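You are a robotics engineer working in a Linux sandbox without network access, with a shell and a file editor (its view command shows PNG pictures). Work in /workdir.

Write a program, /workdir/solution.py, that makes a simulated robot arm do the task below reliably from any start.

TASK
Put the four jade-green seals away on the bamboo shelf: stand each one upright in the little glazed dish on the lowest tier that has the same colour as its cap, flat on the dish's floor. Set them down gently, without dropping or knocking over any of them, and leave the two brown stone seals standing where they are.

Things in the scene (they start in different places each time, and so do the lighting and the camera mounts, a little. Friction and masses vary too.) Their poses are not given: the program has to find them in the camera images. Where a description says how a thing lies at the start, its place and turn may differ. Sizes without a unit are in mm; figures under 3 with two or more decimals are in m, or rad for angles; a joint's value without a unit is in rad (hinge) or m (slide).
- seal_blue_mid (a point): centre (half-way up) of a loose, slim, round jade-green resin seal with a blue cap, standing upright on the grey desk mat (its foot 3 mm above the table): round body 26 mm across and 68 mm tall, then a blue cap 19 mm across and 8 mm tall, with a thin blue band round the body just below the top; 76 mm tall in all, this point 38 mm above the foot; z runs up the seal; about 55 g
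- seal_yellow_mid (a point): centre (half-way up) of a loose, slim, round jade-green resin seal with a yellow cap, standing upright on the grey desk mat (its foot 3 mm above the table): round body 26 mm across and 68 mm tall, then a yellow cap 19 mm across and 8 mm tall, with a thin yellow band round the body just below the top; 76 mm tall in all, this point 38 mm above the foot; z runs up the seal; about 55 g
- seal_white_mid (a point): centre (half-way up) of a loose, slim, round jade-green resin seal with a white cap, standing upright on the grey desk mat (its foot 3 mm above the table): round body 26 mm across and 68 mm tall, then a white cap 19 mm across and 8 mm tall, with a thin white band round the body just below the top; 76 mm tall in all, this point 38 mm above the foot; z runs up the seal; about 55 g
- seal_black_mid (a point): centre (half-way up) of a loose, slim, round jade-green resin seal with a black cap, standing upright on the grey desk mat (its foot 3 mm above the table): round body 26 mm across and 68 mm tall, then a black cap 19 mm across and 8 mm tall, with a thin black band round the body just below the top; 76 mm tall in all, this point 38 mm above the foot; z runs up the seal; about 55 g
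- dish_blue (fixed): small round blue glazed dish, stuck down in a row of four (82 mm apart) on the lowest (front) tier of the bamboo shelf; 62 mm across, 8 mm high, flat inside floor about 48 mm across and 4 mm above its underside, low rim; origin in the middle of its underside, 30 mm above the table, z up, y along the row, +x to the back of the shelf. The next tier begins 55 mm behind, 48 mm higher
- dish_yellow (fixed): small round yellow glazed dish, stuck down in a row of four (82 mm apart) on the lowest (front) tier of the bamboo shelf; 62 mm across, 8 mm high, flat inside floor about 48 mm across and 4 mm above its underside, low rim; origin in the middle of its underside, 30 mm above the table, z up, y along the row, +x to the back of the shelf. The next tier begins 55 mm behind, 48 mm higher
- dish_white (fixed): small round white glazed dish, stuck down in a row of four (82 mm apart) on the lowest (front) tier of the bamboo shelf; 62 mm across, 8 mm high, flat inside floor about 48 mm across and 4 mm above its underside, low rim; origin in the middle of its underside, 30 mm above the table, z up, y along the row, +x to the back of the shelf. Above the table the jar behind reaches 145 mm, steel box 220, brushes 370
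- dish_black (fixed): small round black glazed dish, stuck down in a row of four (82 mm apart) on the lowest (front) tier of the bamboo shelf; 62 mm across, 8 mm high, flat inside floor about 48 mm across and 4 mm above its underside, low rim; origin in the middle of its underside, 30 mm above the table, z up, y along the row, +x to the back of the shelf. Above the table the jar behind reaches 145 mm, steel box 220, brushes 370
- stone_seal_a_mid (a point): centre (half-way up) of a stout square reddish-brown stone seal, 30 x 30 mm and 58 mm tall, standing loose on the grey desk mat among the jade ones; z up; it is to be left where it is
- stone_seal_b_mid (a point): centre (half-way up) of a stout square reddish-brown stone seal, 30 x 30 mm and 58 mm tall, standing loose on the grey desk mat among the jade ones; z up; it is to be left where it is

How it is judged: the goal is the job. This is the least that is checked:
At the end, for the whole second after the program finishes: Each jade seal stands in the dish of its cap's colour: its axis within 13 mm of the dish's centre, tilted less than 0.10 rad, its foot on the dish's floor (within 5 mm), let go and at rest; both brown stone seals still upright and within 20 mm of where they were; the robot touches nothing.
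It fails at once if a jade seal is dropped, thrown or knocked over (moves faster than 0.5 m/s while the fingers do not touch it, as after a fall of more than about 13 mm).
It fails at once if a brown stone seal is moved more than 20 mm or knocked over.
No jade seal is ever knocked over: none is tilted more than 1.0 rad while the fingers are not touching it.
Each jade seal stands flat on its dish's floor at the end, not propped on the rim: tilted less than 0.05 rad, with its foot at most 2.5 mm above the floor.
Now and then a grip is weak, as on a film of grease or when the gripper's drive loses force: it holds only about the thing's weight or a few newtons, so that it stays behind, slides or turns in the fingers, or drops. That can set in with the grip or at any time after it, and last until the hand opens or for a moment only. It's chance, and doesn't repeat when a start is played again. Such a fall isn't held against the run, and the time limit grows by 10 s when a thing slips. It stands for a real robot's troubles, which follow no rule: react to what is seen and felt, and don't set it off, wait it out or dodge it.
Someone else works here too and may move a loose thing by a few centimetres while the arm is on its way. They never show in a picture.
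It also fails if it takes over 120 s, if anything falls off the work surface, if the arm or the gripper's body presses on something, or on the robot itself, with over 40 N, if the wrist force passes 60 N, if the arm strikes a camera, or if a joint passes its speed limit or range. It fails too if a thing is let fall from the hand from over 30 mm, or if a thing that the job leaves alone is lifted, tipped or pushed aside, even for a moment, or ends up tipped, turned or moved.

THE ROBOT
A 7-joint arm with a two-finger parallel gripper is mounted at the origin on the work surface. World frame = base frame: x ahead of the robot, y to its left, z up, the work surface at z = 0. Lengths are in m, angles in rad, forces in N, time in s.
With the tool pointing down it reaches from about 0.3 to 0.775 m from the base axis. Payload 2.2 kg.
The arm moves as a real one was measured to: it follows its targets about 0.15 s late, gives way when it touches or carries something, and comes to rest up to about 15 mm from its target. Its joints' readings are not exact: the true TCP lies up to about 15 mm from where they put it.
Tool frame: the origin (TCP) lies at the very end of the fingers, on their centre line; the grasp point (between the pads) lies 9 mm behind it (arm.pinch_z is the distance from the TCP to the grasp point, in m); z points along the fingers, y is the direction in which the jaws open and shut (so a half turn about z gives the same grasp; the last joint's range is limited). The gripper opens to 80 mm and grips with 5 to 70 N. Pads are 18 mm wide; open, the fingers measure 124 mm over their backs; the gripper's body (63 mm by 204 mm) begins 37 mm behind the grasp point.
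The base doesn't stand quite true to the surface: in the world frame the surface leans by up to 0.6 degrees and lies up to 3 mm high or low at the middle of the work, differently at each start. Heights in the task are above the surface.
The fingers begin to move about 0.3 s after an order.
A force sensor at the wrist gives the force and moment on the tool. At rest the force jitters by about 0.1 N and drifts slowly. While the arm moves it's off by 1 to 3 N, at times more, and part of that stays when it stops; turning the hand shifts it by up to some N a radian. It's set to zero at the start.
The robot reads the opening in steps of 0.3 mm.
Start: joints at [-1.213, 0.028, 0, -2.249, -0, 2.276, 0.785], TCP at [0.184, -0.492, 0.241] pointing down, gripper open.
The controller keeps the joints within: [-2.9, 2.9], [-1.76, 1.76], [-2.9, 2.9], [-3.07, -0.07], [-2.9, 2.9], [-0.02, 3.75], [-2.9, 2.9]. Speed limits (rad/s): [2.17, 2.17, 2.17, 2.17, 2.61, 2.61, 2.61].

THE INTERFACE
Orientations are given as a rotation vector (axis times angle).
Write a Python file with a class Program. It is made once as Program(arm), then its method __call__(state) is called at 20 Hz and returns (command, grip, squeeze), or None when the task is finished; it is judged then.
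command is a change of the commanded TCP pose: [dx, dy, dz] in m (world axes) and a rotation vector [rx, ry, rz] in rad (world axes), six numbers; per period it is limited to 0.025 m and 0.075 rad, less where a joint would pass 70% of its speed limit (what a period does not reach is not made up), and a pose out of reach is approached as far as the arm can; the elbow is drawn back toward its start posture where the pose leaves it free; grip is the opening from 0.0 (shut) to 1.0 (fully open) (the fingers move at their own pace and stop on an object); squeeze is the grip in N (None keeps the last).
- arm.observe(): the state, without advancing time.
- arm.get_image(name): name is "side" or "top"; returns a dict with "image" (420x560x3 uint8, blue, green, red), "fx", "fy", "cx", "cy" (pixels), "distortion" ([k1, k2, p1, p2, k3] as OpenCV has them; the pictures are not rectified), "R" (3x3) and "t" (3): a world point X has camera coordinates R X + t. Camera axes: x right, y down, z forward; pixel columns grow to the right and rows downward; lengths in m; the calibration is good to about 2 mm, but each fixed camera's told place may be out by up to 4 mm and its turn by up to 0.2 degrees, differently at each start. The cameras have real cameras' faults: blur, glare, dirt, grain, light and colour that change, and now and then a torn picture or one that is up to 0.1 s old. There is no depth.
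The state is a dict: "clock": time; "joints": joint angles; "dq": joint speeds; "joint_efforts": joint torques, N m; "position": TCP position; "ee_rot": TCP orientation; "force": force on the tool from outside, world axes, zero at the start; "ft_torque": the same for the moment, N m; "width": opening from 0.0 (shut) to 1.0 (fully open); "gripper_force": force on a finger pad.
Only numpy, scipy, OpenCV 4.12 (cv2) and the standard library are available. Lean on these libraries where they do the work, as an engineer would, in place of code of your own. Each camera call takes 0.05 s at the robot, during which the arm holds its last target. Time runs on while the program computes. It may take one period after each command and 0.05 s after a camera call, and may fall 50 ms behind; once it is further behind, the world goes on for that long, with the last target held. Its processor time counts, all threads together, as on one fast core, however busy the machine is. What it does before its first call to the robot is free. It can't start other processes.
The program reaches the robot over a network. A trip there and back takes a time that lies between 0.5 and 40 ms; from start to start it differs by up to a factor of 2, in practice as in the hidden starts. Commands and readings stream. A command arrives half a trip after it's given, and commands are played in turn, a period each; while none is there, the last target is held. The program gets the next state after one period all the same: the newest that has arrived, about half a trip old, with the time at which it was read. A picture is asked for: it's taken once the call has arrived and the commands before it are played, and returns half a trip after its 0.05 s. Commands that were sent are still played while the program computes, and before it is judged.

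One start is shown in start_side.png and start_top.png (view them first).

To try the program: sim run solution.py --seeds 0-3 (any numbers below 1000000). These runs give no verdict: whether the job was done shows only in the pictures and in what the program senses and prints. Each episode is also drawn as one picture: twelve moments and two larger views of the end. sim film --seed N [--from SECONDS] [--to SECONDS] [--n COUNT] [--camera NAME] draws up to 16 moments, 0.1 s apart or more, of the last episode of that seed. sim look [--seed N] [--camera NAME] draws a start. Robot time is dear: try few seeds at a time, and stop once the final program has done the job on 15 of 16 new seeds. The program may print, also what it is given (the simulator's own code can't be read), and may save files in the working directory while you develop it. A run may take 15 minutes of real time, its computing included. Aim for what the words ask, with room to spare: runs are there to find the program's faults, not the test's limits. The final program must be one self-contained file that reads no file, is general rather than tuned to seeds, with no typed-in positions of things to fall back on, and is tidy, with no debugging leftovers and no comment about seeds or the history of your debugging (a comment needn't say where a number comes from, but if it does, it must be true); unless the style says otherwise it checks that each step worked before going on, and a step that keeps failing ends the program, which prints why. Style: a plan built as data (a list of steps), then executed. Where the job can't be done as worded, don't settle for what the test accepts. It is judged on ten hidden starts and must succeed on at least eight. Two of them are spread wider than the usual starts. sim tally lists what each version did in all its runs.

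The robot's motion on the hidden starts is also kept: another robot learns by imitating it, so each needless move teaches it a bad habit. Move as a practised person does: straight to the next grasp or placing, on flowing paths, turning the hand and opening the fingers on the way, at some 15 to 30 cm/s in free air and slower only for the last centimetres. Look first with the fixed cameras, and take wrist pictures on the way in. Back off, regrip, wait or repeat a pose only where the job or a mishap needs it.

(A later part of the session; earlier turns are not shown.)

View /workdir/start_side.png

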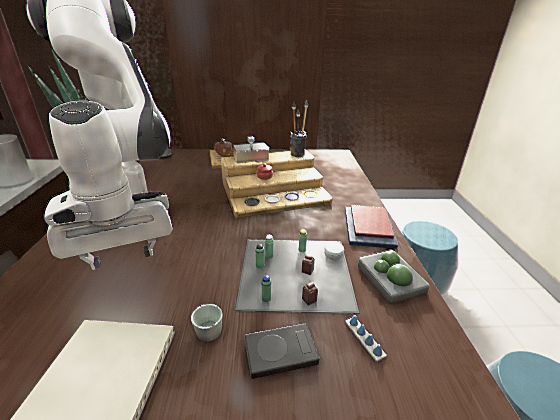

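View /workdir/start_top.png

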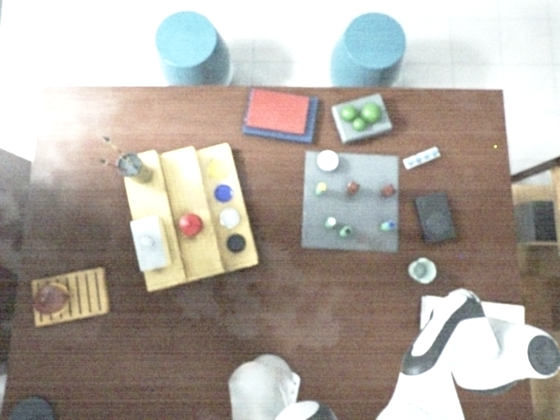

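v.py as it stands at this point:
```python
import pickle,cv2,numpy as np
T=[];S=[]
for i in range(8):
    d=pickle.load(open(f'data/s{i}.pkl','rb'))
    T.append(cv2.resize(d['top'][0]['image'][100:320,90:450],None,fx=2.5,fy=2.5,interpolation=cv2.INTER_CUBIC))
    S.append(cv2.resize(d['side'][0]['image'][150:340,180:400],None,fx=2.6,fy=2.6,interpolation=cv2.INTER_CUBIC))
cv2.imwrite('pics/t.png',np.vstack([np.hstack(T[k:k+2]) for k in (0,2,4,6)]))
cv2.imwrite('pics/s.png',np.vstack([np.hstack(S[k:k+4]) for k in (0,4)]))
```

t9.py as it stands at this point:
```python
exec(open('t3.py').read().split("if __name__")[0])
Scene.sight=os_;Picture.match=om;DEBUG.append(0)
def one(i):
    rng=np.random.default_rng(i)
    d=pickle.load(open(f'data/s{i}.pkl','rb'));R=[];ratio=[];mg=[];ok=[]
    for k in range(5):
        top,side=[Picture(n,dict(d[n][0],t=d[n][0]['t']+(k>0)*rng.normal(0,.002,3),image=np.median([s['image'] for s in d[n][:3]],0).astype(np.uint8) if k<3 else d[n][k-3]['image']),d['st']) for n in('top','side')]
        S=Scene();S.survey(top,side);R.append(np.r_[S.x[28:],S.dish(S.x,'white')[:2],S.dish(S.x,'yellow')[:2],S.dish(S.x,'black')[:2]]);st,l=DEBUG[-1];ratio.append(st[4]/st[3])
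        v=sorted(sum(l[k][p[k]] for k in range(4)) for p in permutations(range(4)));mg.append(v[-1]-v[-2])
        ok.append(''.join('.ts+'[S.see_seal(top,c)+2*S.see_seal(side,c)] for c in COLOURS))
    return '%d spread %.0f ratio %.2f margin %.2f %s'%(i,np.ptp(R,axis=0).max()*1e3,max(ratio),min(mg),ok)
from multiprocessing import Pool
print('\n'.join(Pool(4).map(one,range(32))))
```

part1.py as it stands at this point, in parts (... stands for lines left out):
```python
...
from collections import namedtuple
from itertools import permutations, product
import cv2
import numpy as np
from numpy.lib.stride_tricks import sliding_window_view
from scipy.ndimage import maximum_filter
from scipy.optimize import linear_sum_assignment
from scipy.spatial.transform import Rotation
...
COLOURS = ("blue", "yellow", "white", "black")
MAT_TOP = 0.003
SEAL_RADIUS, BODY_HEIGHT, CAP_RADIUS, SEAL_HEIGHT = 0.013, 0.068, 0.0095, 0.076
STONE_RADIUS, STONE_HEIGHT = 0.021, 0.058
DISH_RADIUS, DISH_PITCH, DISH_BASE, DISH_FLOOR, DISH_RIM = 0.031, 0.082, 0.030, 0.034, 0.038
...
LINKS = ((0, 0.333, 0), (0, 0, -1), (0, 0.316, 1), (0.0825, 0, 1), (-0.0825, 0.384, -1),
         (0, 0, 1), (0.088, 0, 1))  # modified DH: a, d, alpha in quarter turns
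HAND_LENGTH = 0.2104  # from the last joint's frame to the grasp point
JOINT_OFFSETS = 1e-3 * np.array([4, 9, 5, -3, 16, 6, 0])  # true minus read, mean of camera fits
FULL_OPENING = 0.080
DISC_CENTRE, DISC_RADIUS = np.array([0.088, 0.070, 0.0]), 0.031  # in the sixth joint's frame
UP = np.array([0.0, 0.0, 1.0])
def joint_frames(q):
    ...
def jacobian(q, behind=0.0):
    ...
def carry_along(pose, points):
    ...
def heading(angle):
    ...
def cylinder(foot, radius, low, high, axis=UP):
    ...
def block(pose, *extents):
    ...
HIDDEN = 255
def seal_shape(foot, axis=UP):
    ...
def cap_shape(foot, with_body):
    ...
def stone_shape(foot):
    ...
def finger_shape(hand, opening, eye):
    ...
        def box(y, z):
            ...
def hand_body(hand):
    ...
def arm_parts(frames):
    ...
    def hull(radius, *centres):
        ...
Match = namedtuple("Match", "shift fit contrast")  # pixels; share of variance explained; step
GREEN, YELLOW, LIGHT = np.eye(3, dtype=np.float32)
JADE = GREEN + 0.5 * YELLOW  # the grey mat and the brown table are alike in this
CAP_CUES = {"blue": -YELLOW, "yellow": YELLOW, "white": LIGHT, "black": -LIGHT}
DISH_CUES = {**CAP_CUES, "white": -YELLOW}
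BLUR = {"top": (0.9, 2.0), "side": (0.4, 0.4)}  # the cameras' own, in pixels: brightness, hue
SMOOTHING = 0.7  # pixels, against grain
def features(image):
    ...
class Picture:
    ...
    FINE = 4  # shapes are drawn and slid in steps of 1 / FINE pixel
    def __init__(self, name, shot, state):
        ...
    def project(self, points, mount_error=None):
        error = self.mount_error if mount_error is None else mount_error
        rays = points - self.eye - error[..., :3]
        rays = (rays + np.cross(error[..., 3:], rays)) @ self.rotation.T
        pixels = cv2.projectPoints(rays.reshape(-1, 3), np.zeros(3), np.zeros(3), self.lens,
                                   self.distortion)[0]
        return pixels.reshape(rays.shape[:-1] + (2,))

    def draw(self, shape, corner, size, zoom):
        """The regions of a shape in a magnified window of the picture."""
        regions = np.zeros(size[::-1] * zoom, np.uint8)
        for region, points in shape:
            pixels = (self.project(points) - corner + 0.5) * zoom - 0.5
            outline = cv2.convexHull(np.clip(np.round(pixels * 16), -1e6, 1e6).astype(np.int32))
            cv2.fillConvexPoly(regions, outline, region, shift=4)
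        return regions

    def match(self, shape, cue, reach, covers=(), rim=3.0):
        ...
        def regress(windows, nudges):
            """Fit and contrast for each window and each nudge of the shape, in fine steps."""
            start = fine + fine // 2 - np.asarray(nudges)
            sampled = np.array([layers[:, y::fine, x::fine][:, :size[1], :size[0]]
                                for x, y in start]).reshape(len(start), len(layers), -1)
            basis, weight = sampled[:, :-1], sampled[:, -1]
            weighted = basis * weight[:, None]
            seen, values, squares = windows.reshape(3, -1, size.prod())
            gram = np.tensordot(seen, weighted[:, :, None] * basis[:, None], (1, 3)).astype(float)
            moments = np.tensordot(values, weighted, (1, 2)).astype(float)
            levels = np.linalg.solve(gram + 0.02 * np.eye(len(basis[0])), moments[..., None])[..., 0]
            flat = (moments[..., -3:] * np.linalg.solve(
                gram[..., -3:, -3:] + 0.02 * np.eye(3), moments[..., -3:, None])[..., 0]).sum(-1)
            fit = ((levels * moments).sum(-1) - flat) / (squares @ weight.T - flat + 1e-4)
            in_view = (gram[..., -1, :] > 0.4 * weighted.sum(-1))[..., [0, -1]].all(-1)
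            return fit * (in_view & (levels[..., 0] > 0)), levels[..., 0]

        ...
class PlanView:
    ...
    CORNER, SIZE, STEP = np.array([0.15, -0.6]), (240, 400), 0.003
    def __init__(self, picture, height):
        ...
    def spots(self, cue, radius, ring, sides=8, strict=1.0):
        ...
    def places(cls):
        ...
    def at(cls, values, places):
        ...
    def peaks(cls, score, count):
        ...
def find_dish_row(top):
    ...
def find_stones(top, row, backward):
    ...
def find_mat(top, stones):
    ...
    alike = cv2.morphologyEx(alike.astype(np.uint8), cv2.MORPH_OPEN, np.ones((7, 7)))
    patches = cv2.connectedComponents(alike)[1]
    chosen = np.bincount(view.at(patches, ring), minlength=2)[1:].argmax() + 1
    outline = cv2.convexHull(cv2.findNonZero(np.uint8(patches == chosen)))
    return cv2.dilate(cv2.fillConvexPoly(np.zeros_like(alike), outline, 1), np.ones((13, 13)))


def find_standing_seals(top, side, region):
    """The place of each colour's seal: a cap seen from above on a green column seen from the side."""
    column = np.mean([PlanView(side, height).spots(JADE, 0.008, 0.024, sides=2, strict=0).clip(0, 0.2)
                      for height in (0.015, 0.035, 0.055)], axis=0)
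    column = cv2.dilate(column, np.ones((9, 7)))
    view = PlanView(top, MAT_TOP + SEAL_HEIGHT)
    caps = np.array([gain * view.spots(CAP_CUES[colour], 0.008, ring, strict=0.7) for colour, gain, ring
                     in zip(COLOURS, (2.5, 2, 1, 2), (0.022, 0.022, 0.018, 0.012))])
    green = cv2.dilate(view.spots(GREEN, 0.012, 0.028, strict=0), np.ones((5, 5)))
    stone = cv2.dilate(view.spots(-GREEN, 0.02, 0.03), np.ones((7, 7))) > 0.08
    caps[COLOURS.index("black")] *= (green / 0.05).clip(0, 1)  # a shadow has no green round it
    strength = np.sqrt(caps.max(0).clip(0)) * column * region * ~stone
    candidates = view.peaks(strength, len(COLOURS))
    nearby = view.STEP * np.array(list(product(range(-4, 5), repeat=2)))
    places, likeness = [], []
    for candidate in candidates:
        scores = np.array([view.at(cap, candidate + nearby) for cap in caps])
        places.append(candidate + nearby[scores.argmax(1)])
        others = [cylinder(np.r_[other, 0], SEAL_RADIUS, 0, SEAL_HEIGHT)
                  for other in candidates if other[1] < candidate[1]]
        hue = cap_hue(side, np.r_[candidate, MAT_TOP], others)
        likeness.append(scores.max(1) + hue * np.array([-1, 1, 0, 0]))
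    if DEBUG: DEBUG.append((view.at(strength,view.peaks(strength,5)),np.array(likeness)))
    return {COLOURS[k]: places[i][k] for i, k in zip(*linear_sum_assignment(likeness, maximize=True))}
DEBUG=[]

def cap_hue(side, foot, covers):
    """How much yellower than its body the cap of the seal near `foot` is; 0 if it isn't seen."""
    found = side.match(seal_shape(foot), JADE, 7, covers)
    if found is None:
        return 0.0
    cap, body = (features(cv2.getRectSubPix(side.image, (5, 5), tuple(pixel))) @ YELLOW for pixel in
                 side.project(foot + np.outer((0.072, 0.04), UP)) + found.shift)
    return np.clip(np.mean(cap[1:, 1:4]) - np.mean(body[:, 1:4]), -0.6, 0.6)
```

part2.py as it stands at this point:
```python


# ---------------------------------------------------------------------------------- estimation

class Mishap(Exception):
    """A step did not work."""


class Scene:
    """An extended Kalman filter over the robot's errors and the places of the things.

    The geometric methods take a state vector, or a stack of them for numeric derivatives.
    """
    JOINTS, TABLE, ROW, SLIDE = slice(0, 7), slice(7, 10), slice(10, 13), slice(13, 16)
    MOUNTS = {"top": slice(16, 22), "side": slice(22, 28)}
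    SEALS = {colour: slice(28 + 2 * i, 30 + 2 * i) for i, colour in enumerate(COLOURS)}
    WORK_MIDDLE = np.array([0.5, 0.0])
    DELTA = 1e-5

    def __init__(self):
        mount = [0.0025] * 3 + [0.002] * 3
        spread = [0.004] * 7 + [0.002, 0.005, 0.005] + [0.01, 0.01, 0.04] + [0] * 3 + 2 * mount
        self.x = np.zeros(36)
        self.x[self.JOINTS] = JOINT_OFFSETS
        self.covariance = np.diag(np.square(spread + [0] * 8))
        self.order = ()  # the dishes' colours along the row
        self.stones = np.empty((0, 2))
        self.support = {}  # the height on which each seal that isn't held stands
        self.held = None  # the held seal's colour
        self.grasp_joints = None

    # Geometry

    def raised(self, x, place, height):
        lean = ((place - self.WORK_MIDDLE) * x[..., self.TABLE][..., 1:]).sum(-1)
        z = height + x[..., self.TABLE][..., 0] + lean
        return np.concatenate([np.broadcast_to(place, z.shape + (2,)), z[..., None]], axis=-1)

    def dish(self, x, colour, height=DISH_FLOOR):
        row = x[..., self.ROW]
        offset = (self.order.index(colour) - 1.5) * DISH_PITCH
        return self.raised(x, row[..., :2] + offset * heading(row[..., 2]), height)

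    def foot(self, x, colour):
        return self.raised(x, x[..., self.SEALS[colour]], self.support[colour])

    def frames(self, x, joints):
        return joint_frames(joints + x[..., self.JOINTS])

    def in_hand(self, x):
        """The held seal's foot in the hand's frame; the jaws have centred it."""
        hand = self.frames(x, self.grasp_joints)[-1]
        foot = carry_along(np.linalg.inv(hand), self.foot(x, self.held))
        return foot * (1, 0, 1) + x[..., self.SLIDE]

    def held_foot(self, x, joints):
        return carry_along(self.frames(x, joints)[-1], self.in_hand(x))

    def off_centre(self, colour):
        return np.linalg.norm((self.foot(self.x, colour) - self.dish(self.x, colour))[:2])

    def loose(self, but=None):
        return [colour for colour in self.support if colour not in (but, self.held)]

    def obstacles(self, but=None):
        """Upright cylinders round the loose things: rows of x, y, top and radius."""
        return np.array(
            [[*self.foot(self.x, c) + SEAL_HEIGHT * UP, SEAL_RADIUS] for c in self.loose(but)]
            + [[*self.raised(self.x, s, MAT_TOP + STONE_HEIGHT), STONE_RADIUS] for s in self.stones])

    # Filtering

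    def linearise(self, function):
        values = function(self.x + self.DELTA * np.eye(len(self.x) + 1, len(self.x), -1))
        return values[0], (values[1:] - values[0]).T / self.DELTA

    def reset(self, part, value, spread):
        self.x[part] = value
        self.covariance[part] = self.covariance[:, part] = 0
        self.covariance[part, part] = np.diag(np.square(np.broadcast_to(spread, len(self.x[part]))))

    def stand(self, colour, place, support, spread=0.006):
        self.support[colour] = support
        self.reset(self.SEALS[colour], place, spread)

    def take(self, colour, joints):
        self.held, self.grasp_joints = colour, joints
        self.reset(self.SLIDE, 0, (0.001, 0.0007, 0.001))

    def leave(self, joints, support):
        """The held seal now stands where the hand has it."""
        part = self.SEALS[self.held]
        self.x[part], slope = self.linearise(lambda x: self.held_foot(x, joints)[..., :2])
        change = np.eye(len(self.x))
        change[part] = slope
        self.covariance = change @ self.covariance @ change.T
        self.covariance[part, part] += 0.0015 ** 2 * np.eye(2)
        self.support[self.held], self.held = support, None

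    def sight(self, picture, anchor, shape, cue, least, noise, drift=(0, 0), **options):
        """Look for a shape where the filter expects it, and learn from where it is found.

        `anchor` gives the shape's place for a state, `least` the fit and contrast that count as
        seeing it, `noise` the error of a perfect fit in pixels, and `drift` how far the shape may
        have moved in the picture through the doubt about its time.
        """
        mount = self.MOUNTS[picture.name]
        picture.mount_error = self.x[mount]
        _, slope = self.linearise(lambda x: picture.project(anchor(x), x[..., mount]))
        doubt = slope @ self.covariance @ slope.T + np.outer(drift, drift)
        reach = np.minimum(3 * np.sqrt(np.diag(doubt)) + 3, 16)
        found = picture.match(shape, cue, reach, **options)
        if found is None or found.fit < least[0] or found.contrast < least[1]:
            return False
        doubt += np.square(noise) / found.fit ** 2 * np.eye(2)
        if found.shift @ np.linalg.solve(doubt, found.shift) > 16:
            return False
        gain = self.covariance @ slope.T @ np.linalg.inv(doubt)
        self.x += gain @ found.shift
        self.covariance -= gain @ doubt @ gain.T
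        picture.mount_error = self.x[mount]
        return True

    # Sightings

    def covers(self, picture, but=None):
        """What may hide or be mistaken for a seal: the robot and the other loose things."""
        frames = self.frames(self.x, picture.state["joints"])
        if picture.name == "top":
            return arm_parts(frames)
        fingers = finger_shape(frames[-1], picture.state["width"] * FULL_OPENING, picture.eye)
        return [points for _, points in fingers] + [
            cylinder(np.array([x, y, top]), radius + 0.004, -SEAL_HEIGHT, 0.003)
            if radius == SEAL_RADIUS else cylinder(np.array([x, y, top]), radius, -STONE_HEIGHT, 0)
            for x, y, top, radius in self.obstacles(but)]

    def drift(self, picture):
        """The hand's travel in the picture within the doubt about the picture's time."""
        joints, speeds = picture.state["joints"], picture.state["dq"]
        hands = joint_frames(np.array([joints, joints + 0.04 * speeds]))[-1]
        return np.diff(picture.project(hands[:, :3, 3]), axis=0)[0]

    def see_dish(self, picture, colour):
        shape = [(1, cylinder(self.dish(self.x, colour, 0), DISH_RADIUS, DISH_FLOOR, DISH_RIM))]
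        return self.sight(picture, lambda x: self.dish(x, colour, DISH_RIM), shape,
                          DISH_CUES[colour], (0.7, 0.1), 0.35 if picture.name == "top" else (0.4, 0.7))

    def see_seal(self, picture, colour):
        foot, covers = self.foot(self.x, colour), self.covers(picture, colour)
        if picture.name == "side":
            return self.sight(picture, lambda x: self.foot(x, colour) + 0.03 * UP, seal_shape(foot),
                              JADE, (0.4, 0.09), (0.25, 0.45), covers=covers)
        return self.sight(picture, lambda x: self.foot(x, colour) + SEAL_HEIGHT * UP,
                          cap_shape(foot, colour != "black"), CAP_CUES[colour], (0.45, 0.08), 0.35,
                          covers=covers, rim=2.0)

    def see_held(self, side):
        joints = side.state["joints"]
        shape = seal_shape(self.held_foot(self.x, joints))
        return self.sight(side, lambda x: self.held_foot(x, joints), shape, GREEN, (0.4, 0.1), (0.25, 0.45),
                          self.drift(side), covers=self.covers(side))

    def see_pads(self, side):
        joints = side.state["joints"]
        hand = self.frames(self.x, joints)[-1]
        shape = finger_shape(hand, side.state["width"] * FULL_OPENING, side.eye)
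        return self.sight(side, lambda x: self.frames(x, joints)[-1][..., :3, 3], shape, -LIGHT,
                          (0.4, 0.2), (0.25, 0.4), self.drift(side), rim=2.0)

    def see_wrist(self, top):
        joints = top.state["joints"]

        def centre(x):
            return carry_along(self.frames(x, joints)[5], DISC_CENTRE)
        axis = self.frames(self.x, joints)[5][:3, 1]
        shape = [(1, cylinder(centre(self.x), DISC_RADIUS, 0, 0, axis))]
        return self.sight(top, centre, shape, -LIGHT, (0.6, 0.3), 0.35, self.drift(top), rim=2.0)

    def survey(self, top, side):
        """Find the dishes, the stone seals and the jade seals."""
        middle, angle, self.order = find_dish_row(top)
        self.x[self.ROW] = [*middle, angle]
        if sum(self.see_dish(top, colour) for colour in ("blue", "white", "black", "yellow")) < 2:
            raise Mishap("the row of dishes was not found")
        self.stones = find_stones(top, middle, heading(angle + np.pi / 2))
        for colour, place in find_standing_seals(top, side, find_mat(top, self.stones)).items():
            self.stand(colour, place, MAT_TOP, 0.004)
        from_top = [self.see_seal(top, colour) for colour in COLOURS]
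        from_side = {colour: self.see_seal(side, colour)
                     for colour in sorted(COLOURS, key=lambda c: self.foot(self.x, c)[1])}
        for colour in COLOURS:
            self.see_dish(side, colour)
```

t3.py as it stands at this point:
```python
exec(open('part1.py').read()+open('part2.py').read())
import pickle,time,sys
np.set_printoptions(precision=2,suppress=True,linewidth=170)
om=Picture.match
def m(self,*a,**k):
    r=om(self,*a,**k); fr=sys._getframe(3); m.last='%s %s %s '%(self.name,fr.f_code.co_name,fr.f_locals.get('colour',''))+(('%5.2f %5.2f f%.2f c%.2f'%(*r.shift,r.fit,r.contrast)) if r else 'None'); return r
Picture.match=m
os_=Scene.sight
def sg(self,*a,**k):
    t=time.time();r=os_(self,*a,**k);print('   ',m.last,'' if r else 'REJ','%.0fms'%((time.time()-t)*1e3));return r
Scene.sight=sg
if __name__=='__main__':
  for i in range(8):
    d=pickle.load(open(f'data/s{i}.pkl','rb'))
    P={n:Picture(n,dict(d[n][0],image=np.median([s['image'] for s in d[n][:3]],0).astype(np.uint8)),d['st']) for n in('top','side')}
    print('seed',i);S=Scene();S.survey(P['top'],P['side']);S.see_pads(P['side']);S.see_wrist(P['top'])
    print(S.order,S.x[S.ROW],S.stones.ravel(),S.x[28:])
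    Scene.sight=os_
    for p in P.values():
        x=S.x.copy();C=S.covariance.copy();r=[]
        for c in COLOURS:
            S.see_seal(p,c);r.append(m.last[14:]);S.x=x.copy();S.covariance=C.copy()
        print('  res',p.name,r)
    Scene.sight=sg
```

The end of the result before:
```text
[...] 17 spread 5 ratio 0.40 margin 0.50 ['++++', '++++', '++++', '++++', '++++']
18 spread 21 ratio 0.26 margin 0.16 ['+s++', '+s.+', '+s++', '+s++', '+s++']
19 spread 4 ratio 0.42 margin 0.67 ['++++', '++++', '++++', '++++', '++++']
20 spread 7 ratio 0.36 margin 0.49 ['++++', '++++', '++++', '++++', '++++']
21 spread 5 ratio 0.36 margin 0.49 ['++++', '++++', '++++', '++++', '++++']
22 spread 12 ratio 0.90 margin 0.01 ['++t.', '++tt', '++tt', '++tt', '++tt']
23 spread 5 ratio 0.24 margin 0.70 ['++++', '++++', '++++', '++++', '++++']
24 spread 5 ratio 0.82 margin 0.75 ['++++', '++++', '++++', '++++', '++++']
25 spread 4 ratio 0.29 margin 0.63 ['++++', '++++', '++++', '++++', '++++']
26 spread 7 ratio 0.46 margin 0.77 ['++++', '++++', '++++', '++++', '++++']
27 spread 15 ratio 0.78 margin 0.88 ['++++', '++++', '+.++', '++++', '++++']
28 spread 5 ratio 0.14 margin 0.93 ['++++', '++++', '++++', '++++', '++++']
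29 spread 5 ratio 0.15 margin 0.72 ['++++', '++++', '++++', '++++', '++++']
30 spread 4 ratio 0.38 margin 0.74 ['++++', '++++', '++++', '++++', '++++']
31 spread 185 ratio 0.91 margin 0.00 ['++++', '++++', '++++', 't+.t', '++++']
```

```bash
cd /workdir; cat > grips.py <<'E'
import pickle,sys
for s in sys.argv[1:]:
    T=pickle.load(open(f'runs/{s}.pkl','rb'))['ticks'];last=None;o=[]
    for t in T:
        g=t['st']['gripper_force'];w=t['st']['width']*80
        if t['open']==0 and t['w'].startswith(('carry','set_down','stand')) and (g<23.5 or w<24):
            k=(round(g),round(w))
            if k!=last:o.append('%.2f %s g%.1f w%.1f'%(t['st']['clock'],t['w'][:5],g,w))
            last=k
        else:last=None
    if o:print(s,o[:14])
E
python3 grips.py 0 1 2 3 4 5 6 7 8 9
cat > v.py <<'E'
import pickle,cv2,numpy as np
T=[]
for i in (9,11,18,22,31,27):
    d=pickle.load(open(f'data/s{i}.pkl','rb'));m=lambda n:np.mean([s['image'] for s in d[n]],0).astype(np.uint8)
    T.append(np.vstack([cv2.resize(m('top')[140:280,270:420],(640,600),interpolation=2),cv2.resize(m('side')[200:320,220:370],(640,500),interpolation=2)]))
cv2.imwrite('pics/a.png',np.vstack([np.hstack(T[:3]),np.hstack(T[3:])]))
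E
python3 v.py
```

View /workdir/pics/a.png

```text
5 ['11.36 carry g10.9 w25.1', '11.41 carry g6.5 w25.1', '20.68 set_d g10.5 w25.1', '20.73 set_d g5.0 w25.4']
6 ['29.73 carry g20.4 w25.1', '29.78 carry g18.5 w25.1', '29.83 carry g18.3 w25.1']
```

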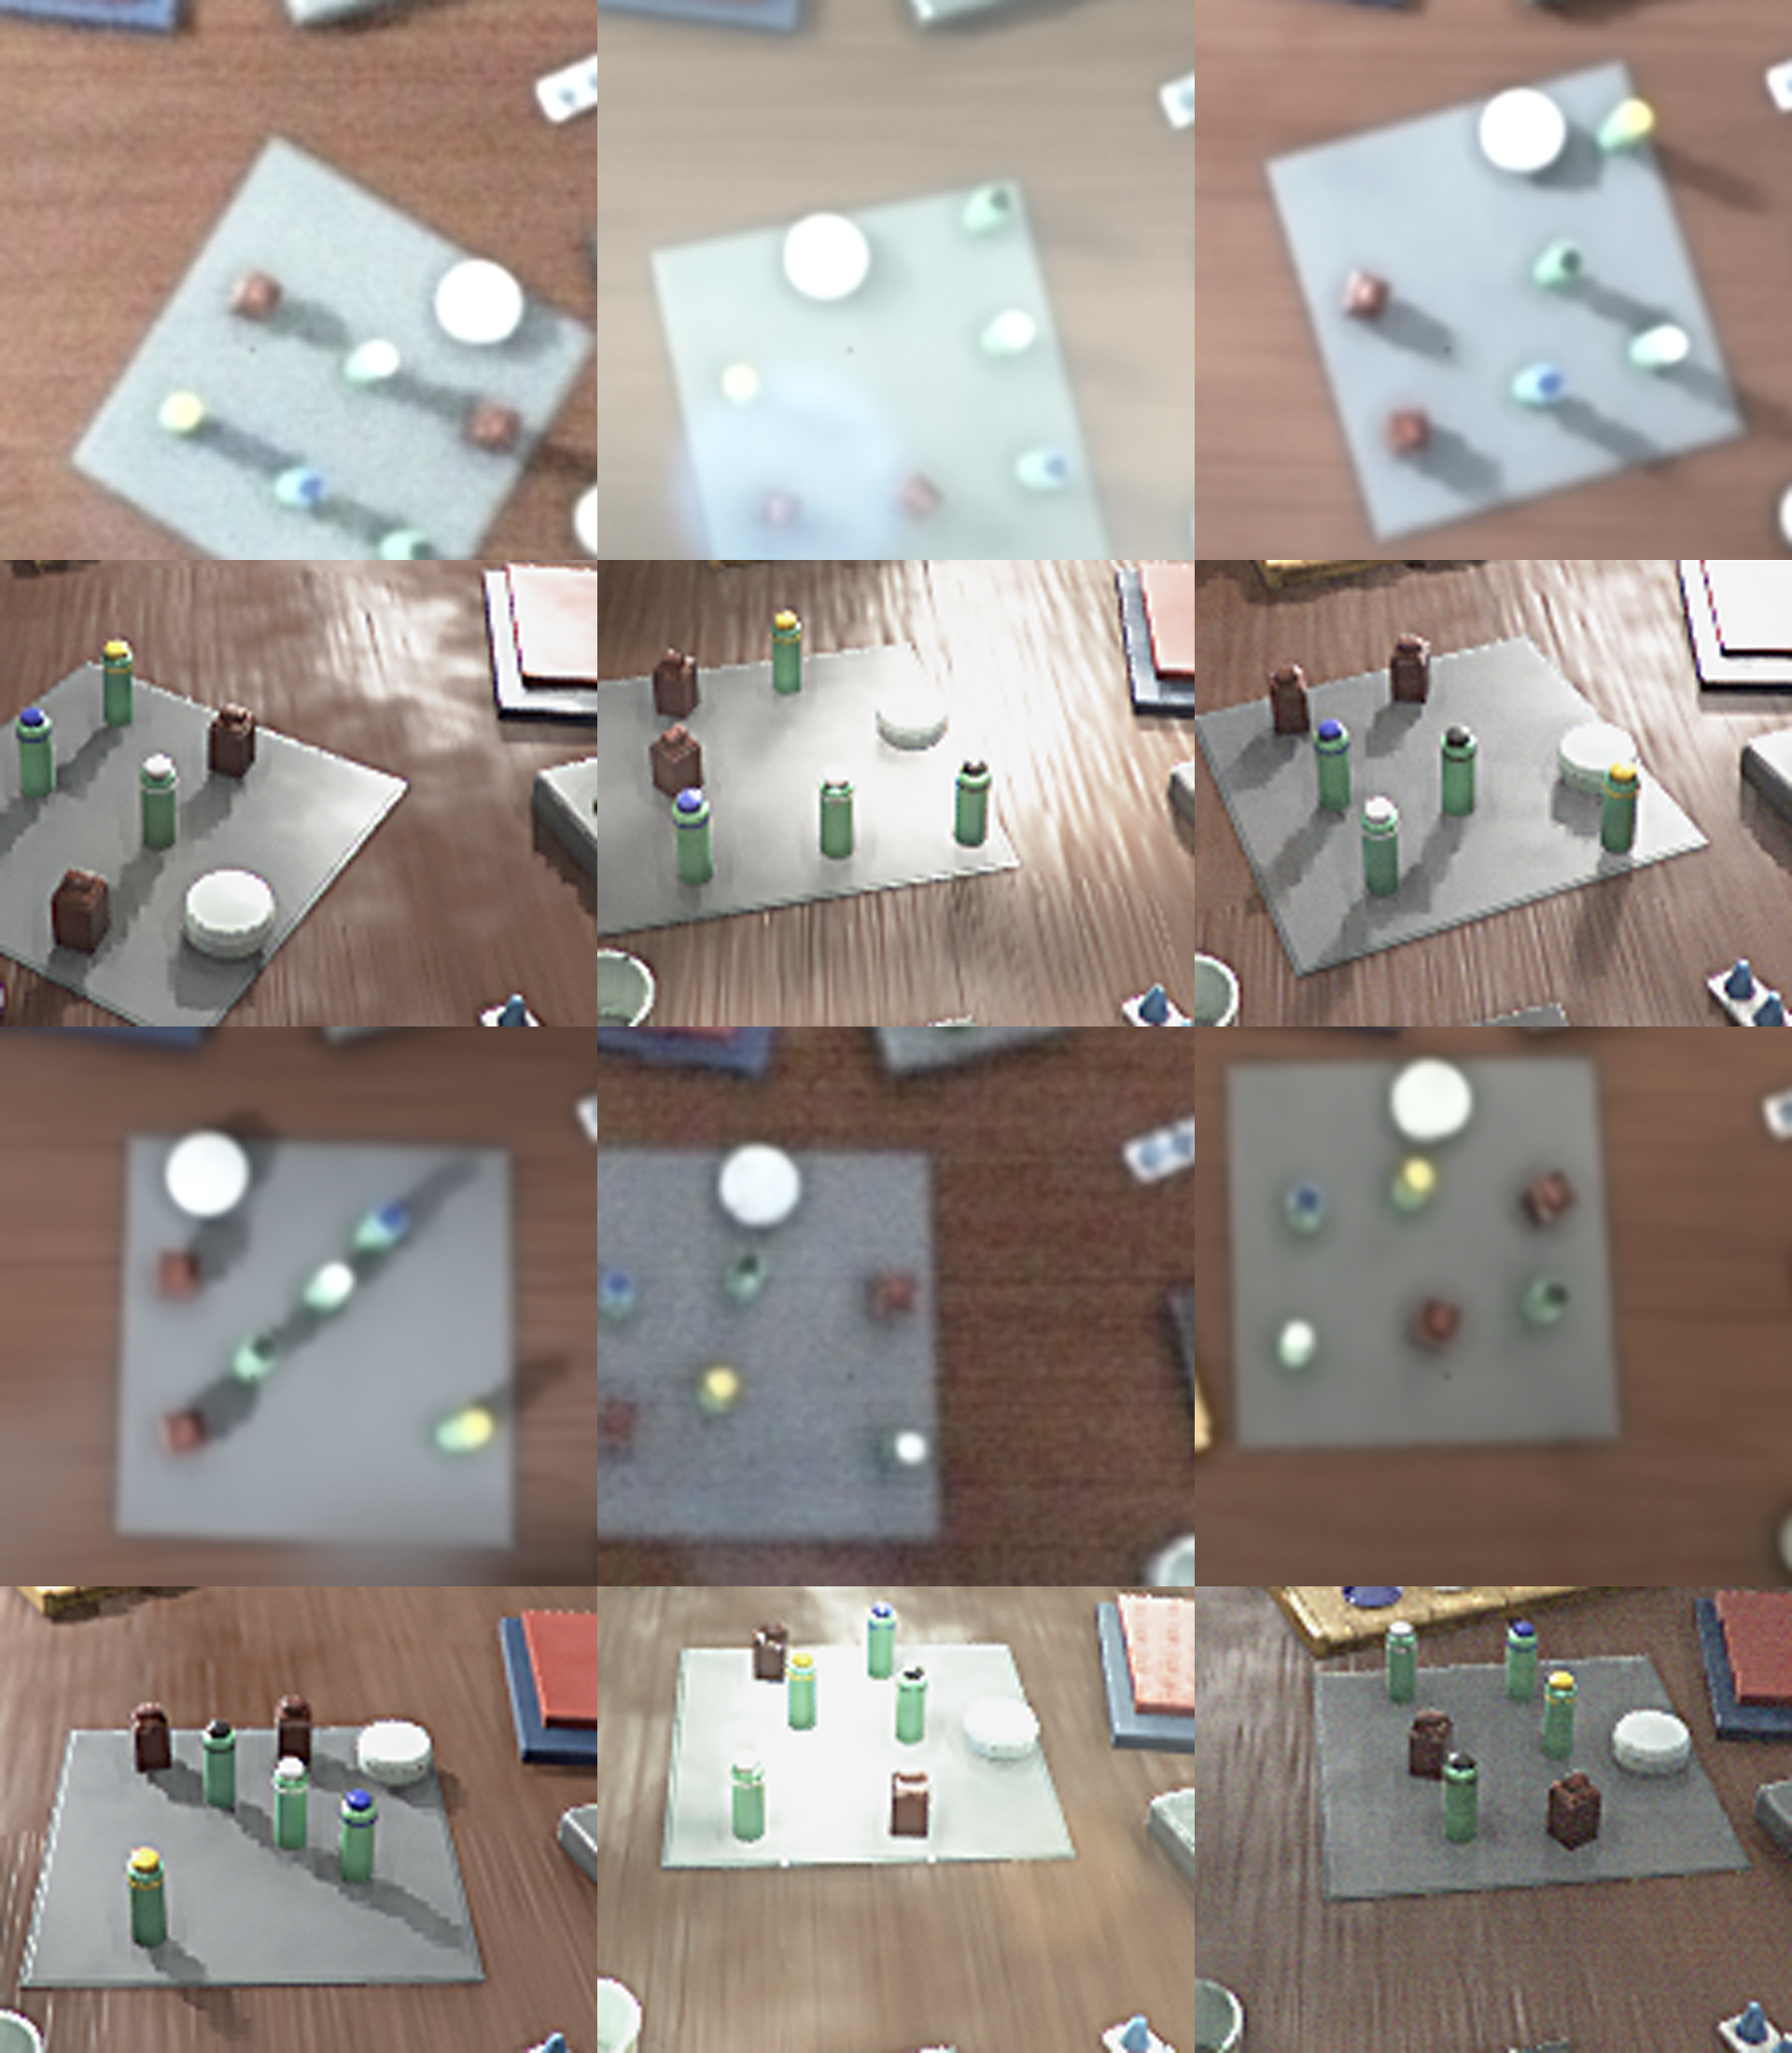

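```bash
cd /workdir; python3 - <<'E'
s=open('part1.py').read()
i=s.index('def find_standing_seals')
s=s[:i]+'''def find_standing_seals(top, side, region):
    """The place of each colour's seal: a green column seen from the side under a cap seen from above."""
    column = np.mean([PlanView(side, height).spots(JADE, 0.008, 0.024, sides=2, strict=0).clip(0, 0.2)
                      for height in (0.005, 0.02, 0.035, 0.05, 0.065)], axis=0)
    view = PlanView(top, MAT_TOP + SEAL_HEIGHT)
    caps = np.array([gain * view.spots(CAP_CUES[colour], 0.008, ring, strict=0.7) for colour, gain, ring
                     in zip(COLOURS, (2.5, 2, 1, 2), (0.022, 0.022, 0.018, 0.012))])
    strength = cv2.dilate(column, np.ones((5, 5))) ** 2 * np.sqrt(caps.max(0).clip(0.02)) * region
    candidates = view.peaks(strength, 8)
    candidates = candidates[view.at(strength, candidates) > 0.1 * strength.max()]

    # From near to far, as each seal that is found hides a part of those behind it.
    seen, covers = [], []
    for place in candidates[np.argsort(candidates[:, 1])]:
        foot = np.r_[place, MAT_TOP]
        found = side.match(seal_shape(foot), JADE, (4, 6), covers)
        if found and found.fit > 0.4 and found.contrast > 0.07:
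            foot = side.moved(foot, found.shift)
            covers.append(cylinder(foot, SEAL_RADIUS + 0.003, 0, SEAL_HEIGHT))
            seen.append((found.fit * min(found.contrast, 0.2), foot))
    if len(seen) < len(COLOURS):
        raise Mishap(f"only {len(seen)} jade seals were found")
    feet = [foot for _, foot in sorted(seen, key=lambda item: -item[0])[:len(COLOURS)]]
    nearby = view.STEP * np.array(list(product(range(-1, 2), range(-2, 3))))
    likeness = [cap_likeness(side, foot) + [view.at(cap, foot[:2] + nearby).max() for cap in caps]
                for foot in feet]
    if DEBUG: DEBUG.append((sorted([s for s,_ in seen]+[0])[::-1],np.array(likeness)))
    return {COLOURS[k]: feet[i][:2] for i, k in zip(*linear_sum_assignment(likeness, maximize=True))}
DEBUG=[]

def cap_likeness(side, foot):
    """How much the cap of the seal standing at `foot` looks like each of COLOURS."""
    cap, body = (np.median(features(cv2.getRectSubPix(side.image, (3, 3), tuple(pixel))), (0, 1))
                 for pixel in side.project(foot + np.outer((0.074, 0.04), UP)))
    _, yellow, light = np.clip(cap - body, -0.6, 0.6)
    return np.array([-yellow, yellow, 0.5 * light, -0.5 * light])
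'''
s=s.replace('''    def draw(self, shape''','''    def moved(self, point, shift):
        """The point at the same height that appears `shift` pixels from this one."""
        pixels = self.project(point + np.diag([1e-3, 1e-3, 0]))
        return point + np.r_[1e-3 * np.linalg.solve((pixels[:2] - pixels[2]).T, shift), 0]

    def draw(self, shape''').replace("> 0.4 * weighted.sum","> 0.3 * weighted.sum")
open('part1.py','w').write(s)
s=open('part2.py').read()
i=s.index("        self.stones = find_stones")
s=s[:i]+'''        for colour in COLOURS:
            self.see_dish(side, colour)
        self.stones = find_stones(top, middle, heading(angle + np.pi / 2))
        for colour, place in find_standing_seals(top, side, find_mat(top, self.stones)).items():
            self.stand(colour, place, MAT_TOP)
        for picture, colour in product((side, top), COLOURS):
            self.see_seal(picture, colour)
'''
s=s.replace('''        doubt += np.square(noise) / found.fit ** 2 * np.eye(2)
        if found.shift @ np.linalg.solve(doubt, found.shift) > 16:
            return False
''','''        doubt += np.square(noise) / found.fit ** 2 * np.eye(2)
        surprise = found.shift @ np.linalg.solve(doubt, found.shift)
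        if surprise > 18:
            return False
        doubt *= max(1, surprise / 5)
''').replace("JADE, (0.4, 0.09)","JADE, (0.35, 0.06)").replace("radius + 0.004, -SEAL_HEIGHT, 0.003","radius + 0.003, -SEAL_HEIGHT, 0")
open('part2.py','w').write(s)
E
OMP_NUM_THREADS=1 python3 t9.py
```

```text
multiprocessing.pool.RemoteTraceback: 
"""
Traceback (most recent call last):
  File "/workdir/t9.py", line 8, in one
    S=Scene();S.survey(top,side);R.append(np.r_[S.x[28:],S.dish(S.x,'white')[:2],S.dish(S.x,'yellow')[:2],S.dish(S.x,'black')[:2]]);st,l=DEBUG[-1];ratio.append(st[4]/st[3])
              ~~~~~~~~^^^^^^^^^^
  File "<string>", line 563, in survey
  File "<string>", line 359, in find_standing_seals
Mishap: only 3 jade seals were found
"""

The above exception was the direct cause of the following exception:

Traceback (most recent call last):
  File "/workdir/t9.py", line 13, in <module>
    print('\n'.join(Pool(4).map(one,range(32))))
                    ~~~~~~~~~~~^^^^^^^^^^^^^^^
Mishap: only 3 jade seals were found
```

```bash
cd /workdir; python3 - <<'E'
s=open('t9.py').read()
s=s.replace("S=Scene();S.survey(top,side);R","S=Scene()\n        try:S.survey(top,side)\n        except Mishap as e: ok.append('FAIL');ratio.append(9);mg.append(9);continue\n        R").replace("np.ptp(R,","np.ptp(R or [[0]],")
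open('t9.py','w').write(s)
E
OMP_NUM_THREADS=1 python3 t9.py
```

```text
0 spread 5 ratio 0.00 margin 0.75 ['++++', '++++', '++++', '++++', '++++']
1 spread 3 ratio 0.00 margin 0.71 ['++++', '++++', '++++', '++++', '++++']
2 spread 5 ratio 0.62 margin 0.12 ['++++', '++++', '++++', '++++', '++++']
3 spread 5 ratio 0.00 margin 0.49 ['++++', '++++', '++++', '++++', '++++']
4 spread 33 ratio 0.00 margin 0.07 ['++++', '++++', '+++.', 's+++', '++++']
5 spread 6 ratio 0.00 margin 0.48 ['++++', '++++', '++++', '++t+', '++t+']
6 spread 4 ratio 0.00 margin 0.96 ['++++', '++++', '++++', '++++', '++++']
7 spread 6 ratio 0.00 margin 0.66 ['++++', '++++', '++++', '++++', '++++']
8 spread 4 ratio 0.00 margin 0.49 ['++++', '++++', '++++', '++++', '++++']
9 spread 5 ratio 9.00 margin 0.67 ['++++', '++++', 'FAIL', '++++', '++++']
10 spread 5 ratio 0.00 margin 0.41 ['++++', '++++', '++++', '++++', '++++']
11 spread 8 ratio 9.00 margin 0.23 ['++++', '++++', '++++', 'FAIL', '++++']
12 spread 4 ratio 0.00 margin 0.76 ['++++', '++++', '++++', '++++', '++++']
13 spread 6 ratio 0.31 margin 1.13 ['++++', '++++', '++++', '++++', '++++']
14 spread 7 ratio 0.00 margin 0.96 ['++++', '++++', '++++', '++++', '++++']
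15 spread 3 ratio 0.00 margin 0.91 ['++++', '++++', '++++', '++++', '++++']
16 spread 5 ratio 0.00 margin 0.75 ['++++', '++++', '++++', '++++', '++++']
17 spread 5 ratio 0.00 margin 0.72 ['++++', '++++', '++++', '++++', '++++']
18 spread 4 ratio 0.00 margin 0.01 ['++++', '++++', '++++', '++++', '++++']
19 spread 4 ratio 0.00 margin 0.68 ['++++', '++++', '++++', '++++', '++++']
20 spread 6 ratio 0.00 margin 0.54 ['++++', '++++', '++++', '++++', '++++']
21 spread 4 ratio 0.00 margin 0.16 ['++++', '++++', '++++', '++++', '++++']
22 spread 5 ratio 0.00 margin 0.87 ['++++', '++++', '++++', '++++', '++++']
23 spread 4 ratio 0.00 margin 0.73 ['++++', '++++', '++++', '++++', '++++']
24 spread 5 ratio 0.00 margin 0.66 ['++++', '++++', '++++', '++++', '++++']
25 spread 5 ratio 0.31 margin 0.93 ['++++', '++++', '++++', '++++', '++++']
26 spread 7 ratio 0.00 margin 0.81 ['++++', '++++', '++++', '++++', '++++']
27 spread 5 ratio 0.00 margin 0.89 ['++++', '++++', '++++', '++++', '++++']
28 spread 4 ratio 0.00 margin 1.04 ['++++', '++++', '++++', '++++', '++++']
29 spread 7 ratio 0.00 margin 1.00 ['++++', '++++', '++++', '++++', '++++']
30 spread 4 ratio 0.00 margin 1.06 ['++++', '+s++', '++++', '++++', '++++']
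31 spread 5 ratio 9.00 margin 0.91 ['++++', '++++', '++++', 'FAIL', '++++']
```

```bash
cd /workdir; cat > t10.py <<'E'
exec(open('t3.py').read().split("if __name__")[0])
Scene.sight=os_;DEBUG.append(0);T=[];LOG=[]
def m(self,sh,*a,**k):
    r=om(self,sh,*a,**k)
    if sys._getframe(1).f_code.co_name=='find_standing_seals':LOG.append((sh[0][1].mean(0)[:2]*1e3,r and np.r_[r.shift,r.fit,r.contrast]))
    return r
Picture.match=m
ofm=find_mat
def find_mat(t,s):
    r=ofm(t,s);LOG.append(('mat',r.sum()**.5*3,s.ravel()));return r
for i in (9,11,31,2,4,18,21):
    rng=np.random.default_rng(i);d=pickle.load(open(f'data/s{i}.pkl','rb'))
    for k in range(5):
        top,side=[Picture(n,dict(d[n][0],t=d[n][0]['t']+(k>0)*rng.normal(0,.002,3),image=np.median([s['image'] for s in d[n][:3]],0).astype(np.uint8) if k<3 else d[n][k-3]['image']),d['st']) for n in('top','side')]
        LOG.clear();S=Scene()
        try:
            S.survey(top,side);l=DEBUG[-1][1];v=sorted(sum(l[k][p[k]] for k in range(4)) for p in permutations(range(4)))
            if v[-1]-v[-2]>.2 and (i,k) not in((4,2),(4,3)):continue
            print(l,S.x[28:]*1e3)
        except Mishap as e:pass
        print('^',i,k);[print('  ',*l) for l in LOG]
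E
OMP_NUM_THREADS=1 python3 t10.py
```

```text
^ 9 2
   mat 351.9090791667643 [ 0.52 -0.19  0.41 -0.37]
   [ 384. -396.] [-2.38 -2.12  0.24  0.07]
   [ 315. -297.] [ 0.38 -0.88  0.89  0.28]
   [ 465. -276.] [-1.62 -0.38  0.9   0.22]
   [ 366. -216.] [-0.38 -0.88  0.87  0.33]
   [ 411. -135.] None
^ 11 3
   mat 211.36697944570244 [ 0.36 -0.22  0.35 -0.11]
   [447. -78.] [-0.88  0.12  0.93  0.32]
^ 31 3
   mat 134.33167906342865 [ 0.45 -0.02  0.53 -0.58]
   [474. -93.] [-0.88 -0.88  0.89  0.28]
[[-0.04 -0.01  0.75 -1.01]
 [-0.93  0.81  0.65 -0.75]
 [ 0.03 -0.01  0.11  0.18]
 [-0.02 -0.13 -0.05  0.02]] [ 626.08 -212.94  498.35    2.93  604.99   -8.81  473.8   -80.1 ]
^ 2 4
   mat 346.7304428515039 [ 0.58 -0.12  0.46 -0.19]
   [ 615. -270.] [-0.62  0.88  0.66  0.08]
   [ 624. -222.] [ 0.38 -5.12  0.52  0.16]
   [ 567. -117.] [-3.38 -1.62  0.16  0.06]
   [471. -84.] [ 0.62 -0.38  0.7   0.24]
   [600. -12.] [ 1.38 -0.12  0.92  0.32]
   [498.  -0.] [ 0.12 -0.12  0.91  0.32]
[[-0.38  0.41  0.69 -0.66]
 [ 0.23 -0.24  0.8  -0.67]
 [ 1.11 -0.79 -0.03  0.25]
 [ 0.   -0.    0.13 -0.14]] [ 365.96 -238.47  476.33 -253.21  385.34 -348.44  476.52 -142.89]
^ 4 2
   mat 342.3813663153998 [ 0.36 -0.15  0.49 -0.34]
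   [ 384. -348.] [0.62 0.62 0.69 0.32]
   [ 474. -306.] None
   [ 474. -252.] [0.88 0.38 0.73 0.3 ]
   [ 366. -237.] [-0.12  0.62  0.62  0.39]
   [ 471. -165.] [ 1.62 -4.12  0.58  0.22]
   [ 342. -141.] None
   [ 477. -111.] None
[[-0.64  0.55  0.7  -0.84]
 [ 0.09 -0.06  0.28  0.14]
 [ 0.03 -0.04  0.79 -0.88]
 [-0.08  0.    0.11 -0.09]] [ 372.41 -266.09  477.06 -248.85  386.73 -344.58  478.61 -109.64]
^ 4 3
   mat 343.01166160933946 [ 0.36 -0.15  0.49 -0.34]
   [ 324. -408.] None
   [ 384. -345.] [1.38 0.12 0.5  0.3 ]
   [ 474. -309.] None
   [ 474. -252.] [ 1.38 -0.12  0.65  0.31]
   [ 366. -237.] [1.12 4.12 0.46 0.3 ]
   [ 471. -165.] None
   [ 345. -141.] [0.12 0.12 0.07 0.11]
   [ 477. -114.] [ 0.62 -1.38  0.65  0.31]
[[ 0.02 -0.02 -0.01  0.4 ]
 [ 1.12 -0.76  0.11  0.15]
 [-0.12  0.1   0.49 -0.62]
 [-0.22  0.08  0.5  -0.55]] [ 424.68 -235.89  457.33 -328.99  632.89 -303.54  519.71 -253.23]
^ 18 0
   mat 345.36502428589955 [ 0.39 -0.13  0.49 -0.1 ]
   [ 459. -330.] [-0.62  0.12  0.88  0.24]
   [ 633. -306.] [-0.62 -1.12  0.78  0.23]
   [ 519. -255.] [ 0.12 -0.62  0.93  0.32]
   [ 426. -237.] [-0.38 -0.38  0.88  0.3 ]
[[ 0.01 -0.01  0.08  0.33]
 [ 1.14 -0.82  0.06  0.15]
 [-0.1   0.1   0.49 -0.63]
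 [-0.2   0.04  0.49 -0.54]] [ 422.16 -237.46  454.64 -330.72  629.85 -304.92  516.77 -254.25]
^ 18 1
   mat 346.3148856171216 [ 0.39 -0.13  0.49 -0.1 ]
   [ 456. -333.] [-0.88 -0.12  0.88  0.24]
   [ 633. -309.] [-1.62 -1.38  0.77  0.23]
   [ 516. -258.] [ 0.12 -1.12  0.93  0.31]
   [ 423. -240.] [-0.38 -0.62  0.88  0.3 ]
[[ 0.02 -0.02  0.08  0.36]
 [ 1.14 -0.71  0.16  0.15]
 [-0.13  0.09  0.49 -0.62]
 [-0.22  0.06  0.49 -0.54]] [ 424.13 -233.98  456.68 -326.83  632.04 -300.8   518.69 -250.71]
^ 18 2
   mat 345.39108268743706 [ 0.39 -0.13  0.49 -0.1 ]
   [ 456. -330.] [ 0.12 -0.62  0.88  0.24]
   [ 633. -306.] [-1.12 -1.88  0.77  0.23]
   [ 519. -255.] [-0.12 -1.38  0.93  0.32]
   [ 423. -237.] [ 0.38 -1.12  0.89  0.3 ]
[[ 0.01 -0.01  0.03  0.37]
 [-0.11  0.09  0.49 -0.63]
 [ 1.13 -0.86  0.02  0.16]
 [-0.25  0.09  0.5  -0.55]] [ 425.23 -237.03  457.89 -329.99  633.   -303.83  519.91 -253.81]
^ 18 3
   mat 345.2868372817012 [ 0.39 -0.13  0.49 -0.1 ]
   [ 459. -333.] [-0.62 -0.38  0.89  0.23]
   [ 633. -306.] [-0.38 -0.88  0.78  0.23]
   [ 519. -255.] [ 0.38 -0.38  0.92  0.31]
   [ 426. -240.] [-0.12 -0.88  0.88  0.3 ]
   [ 477. -105.] None
[[ 0.02 -0.01  0.02  0.36]
 [ 1.13 -0.88 -0.01  0.15]
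 [-0.07  0.09  0.49 -0.63]
 [-0.26  0.08  0.49 -0.55]] [ 423.58 -237.19  456.69 -329.88  632.02 -303.9   518.49 -253.29]
^ 18 4
   mat 345.1825603937719 [ 0.39 -0.13  0.49 -0.1 ]
   [ 456. -333.] [-0.12 -0.12  0.88  0.24]
   [ 633. -306.] [-0.88 -0.88  0.77  0.23]
   [ 519. -255.] [-0.12 -0.62  0.93  0.31]
   [ 423. -237.] [ 0.38 -0.12  0.88  0.3 ]
[[-0.1   0.1   0.24  0.08]
 [ 1.11 -0.72  0.29 -0.19]
 [-0.25  0.26  0.67 -0.84]
 [-0.13  0.12  0.69 -0.87]] [ 472.61 -164.67  394.23 -228.86  547.21 -277.83  540.23 -144.19]
^ 21 4
   mat 344.05958786233526 [ 0.49 -0.35  0.37 -0.32]
   [ 546. -282.] [-0.12 -1.38  0.43  0.14]
   [ 396. -231.] [-0.38 -1.12  0.54  0.2 ]
   [ 474. -165.] [-0.62  0.12  0.68  0.3 ]
   [ 540. -147.] [ 0.12 -0.38  0.72  0.32]
```

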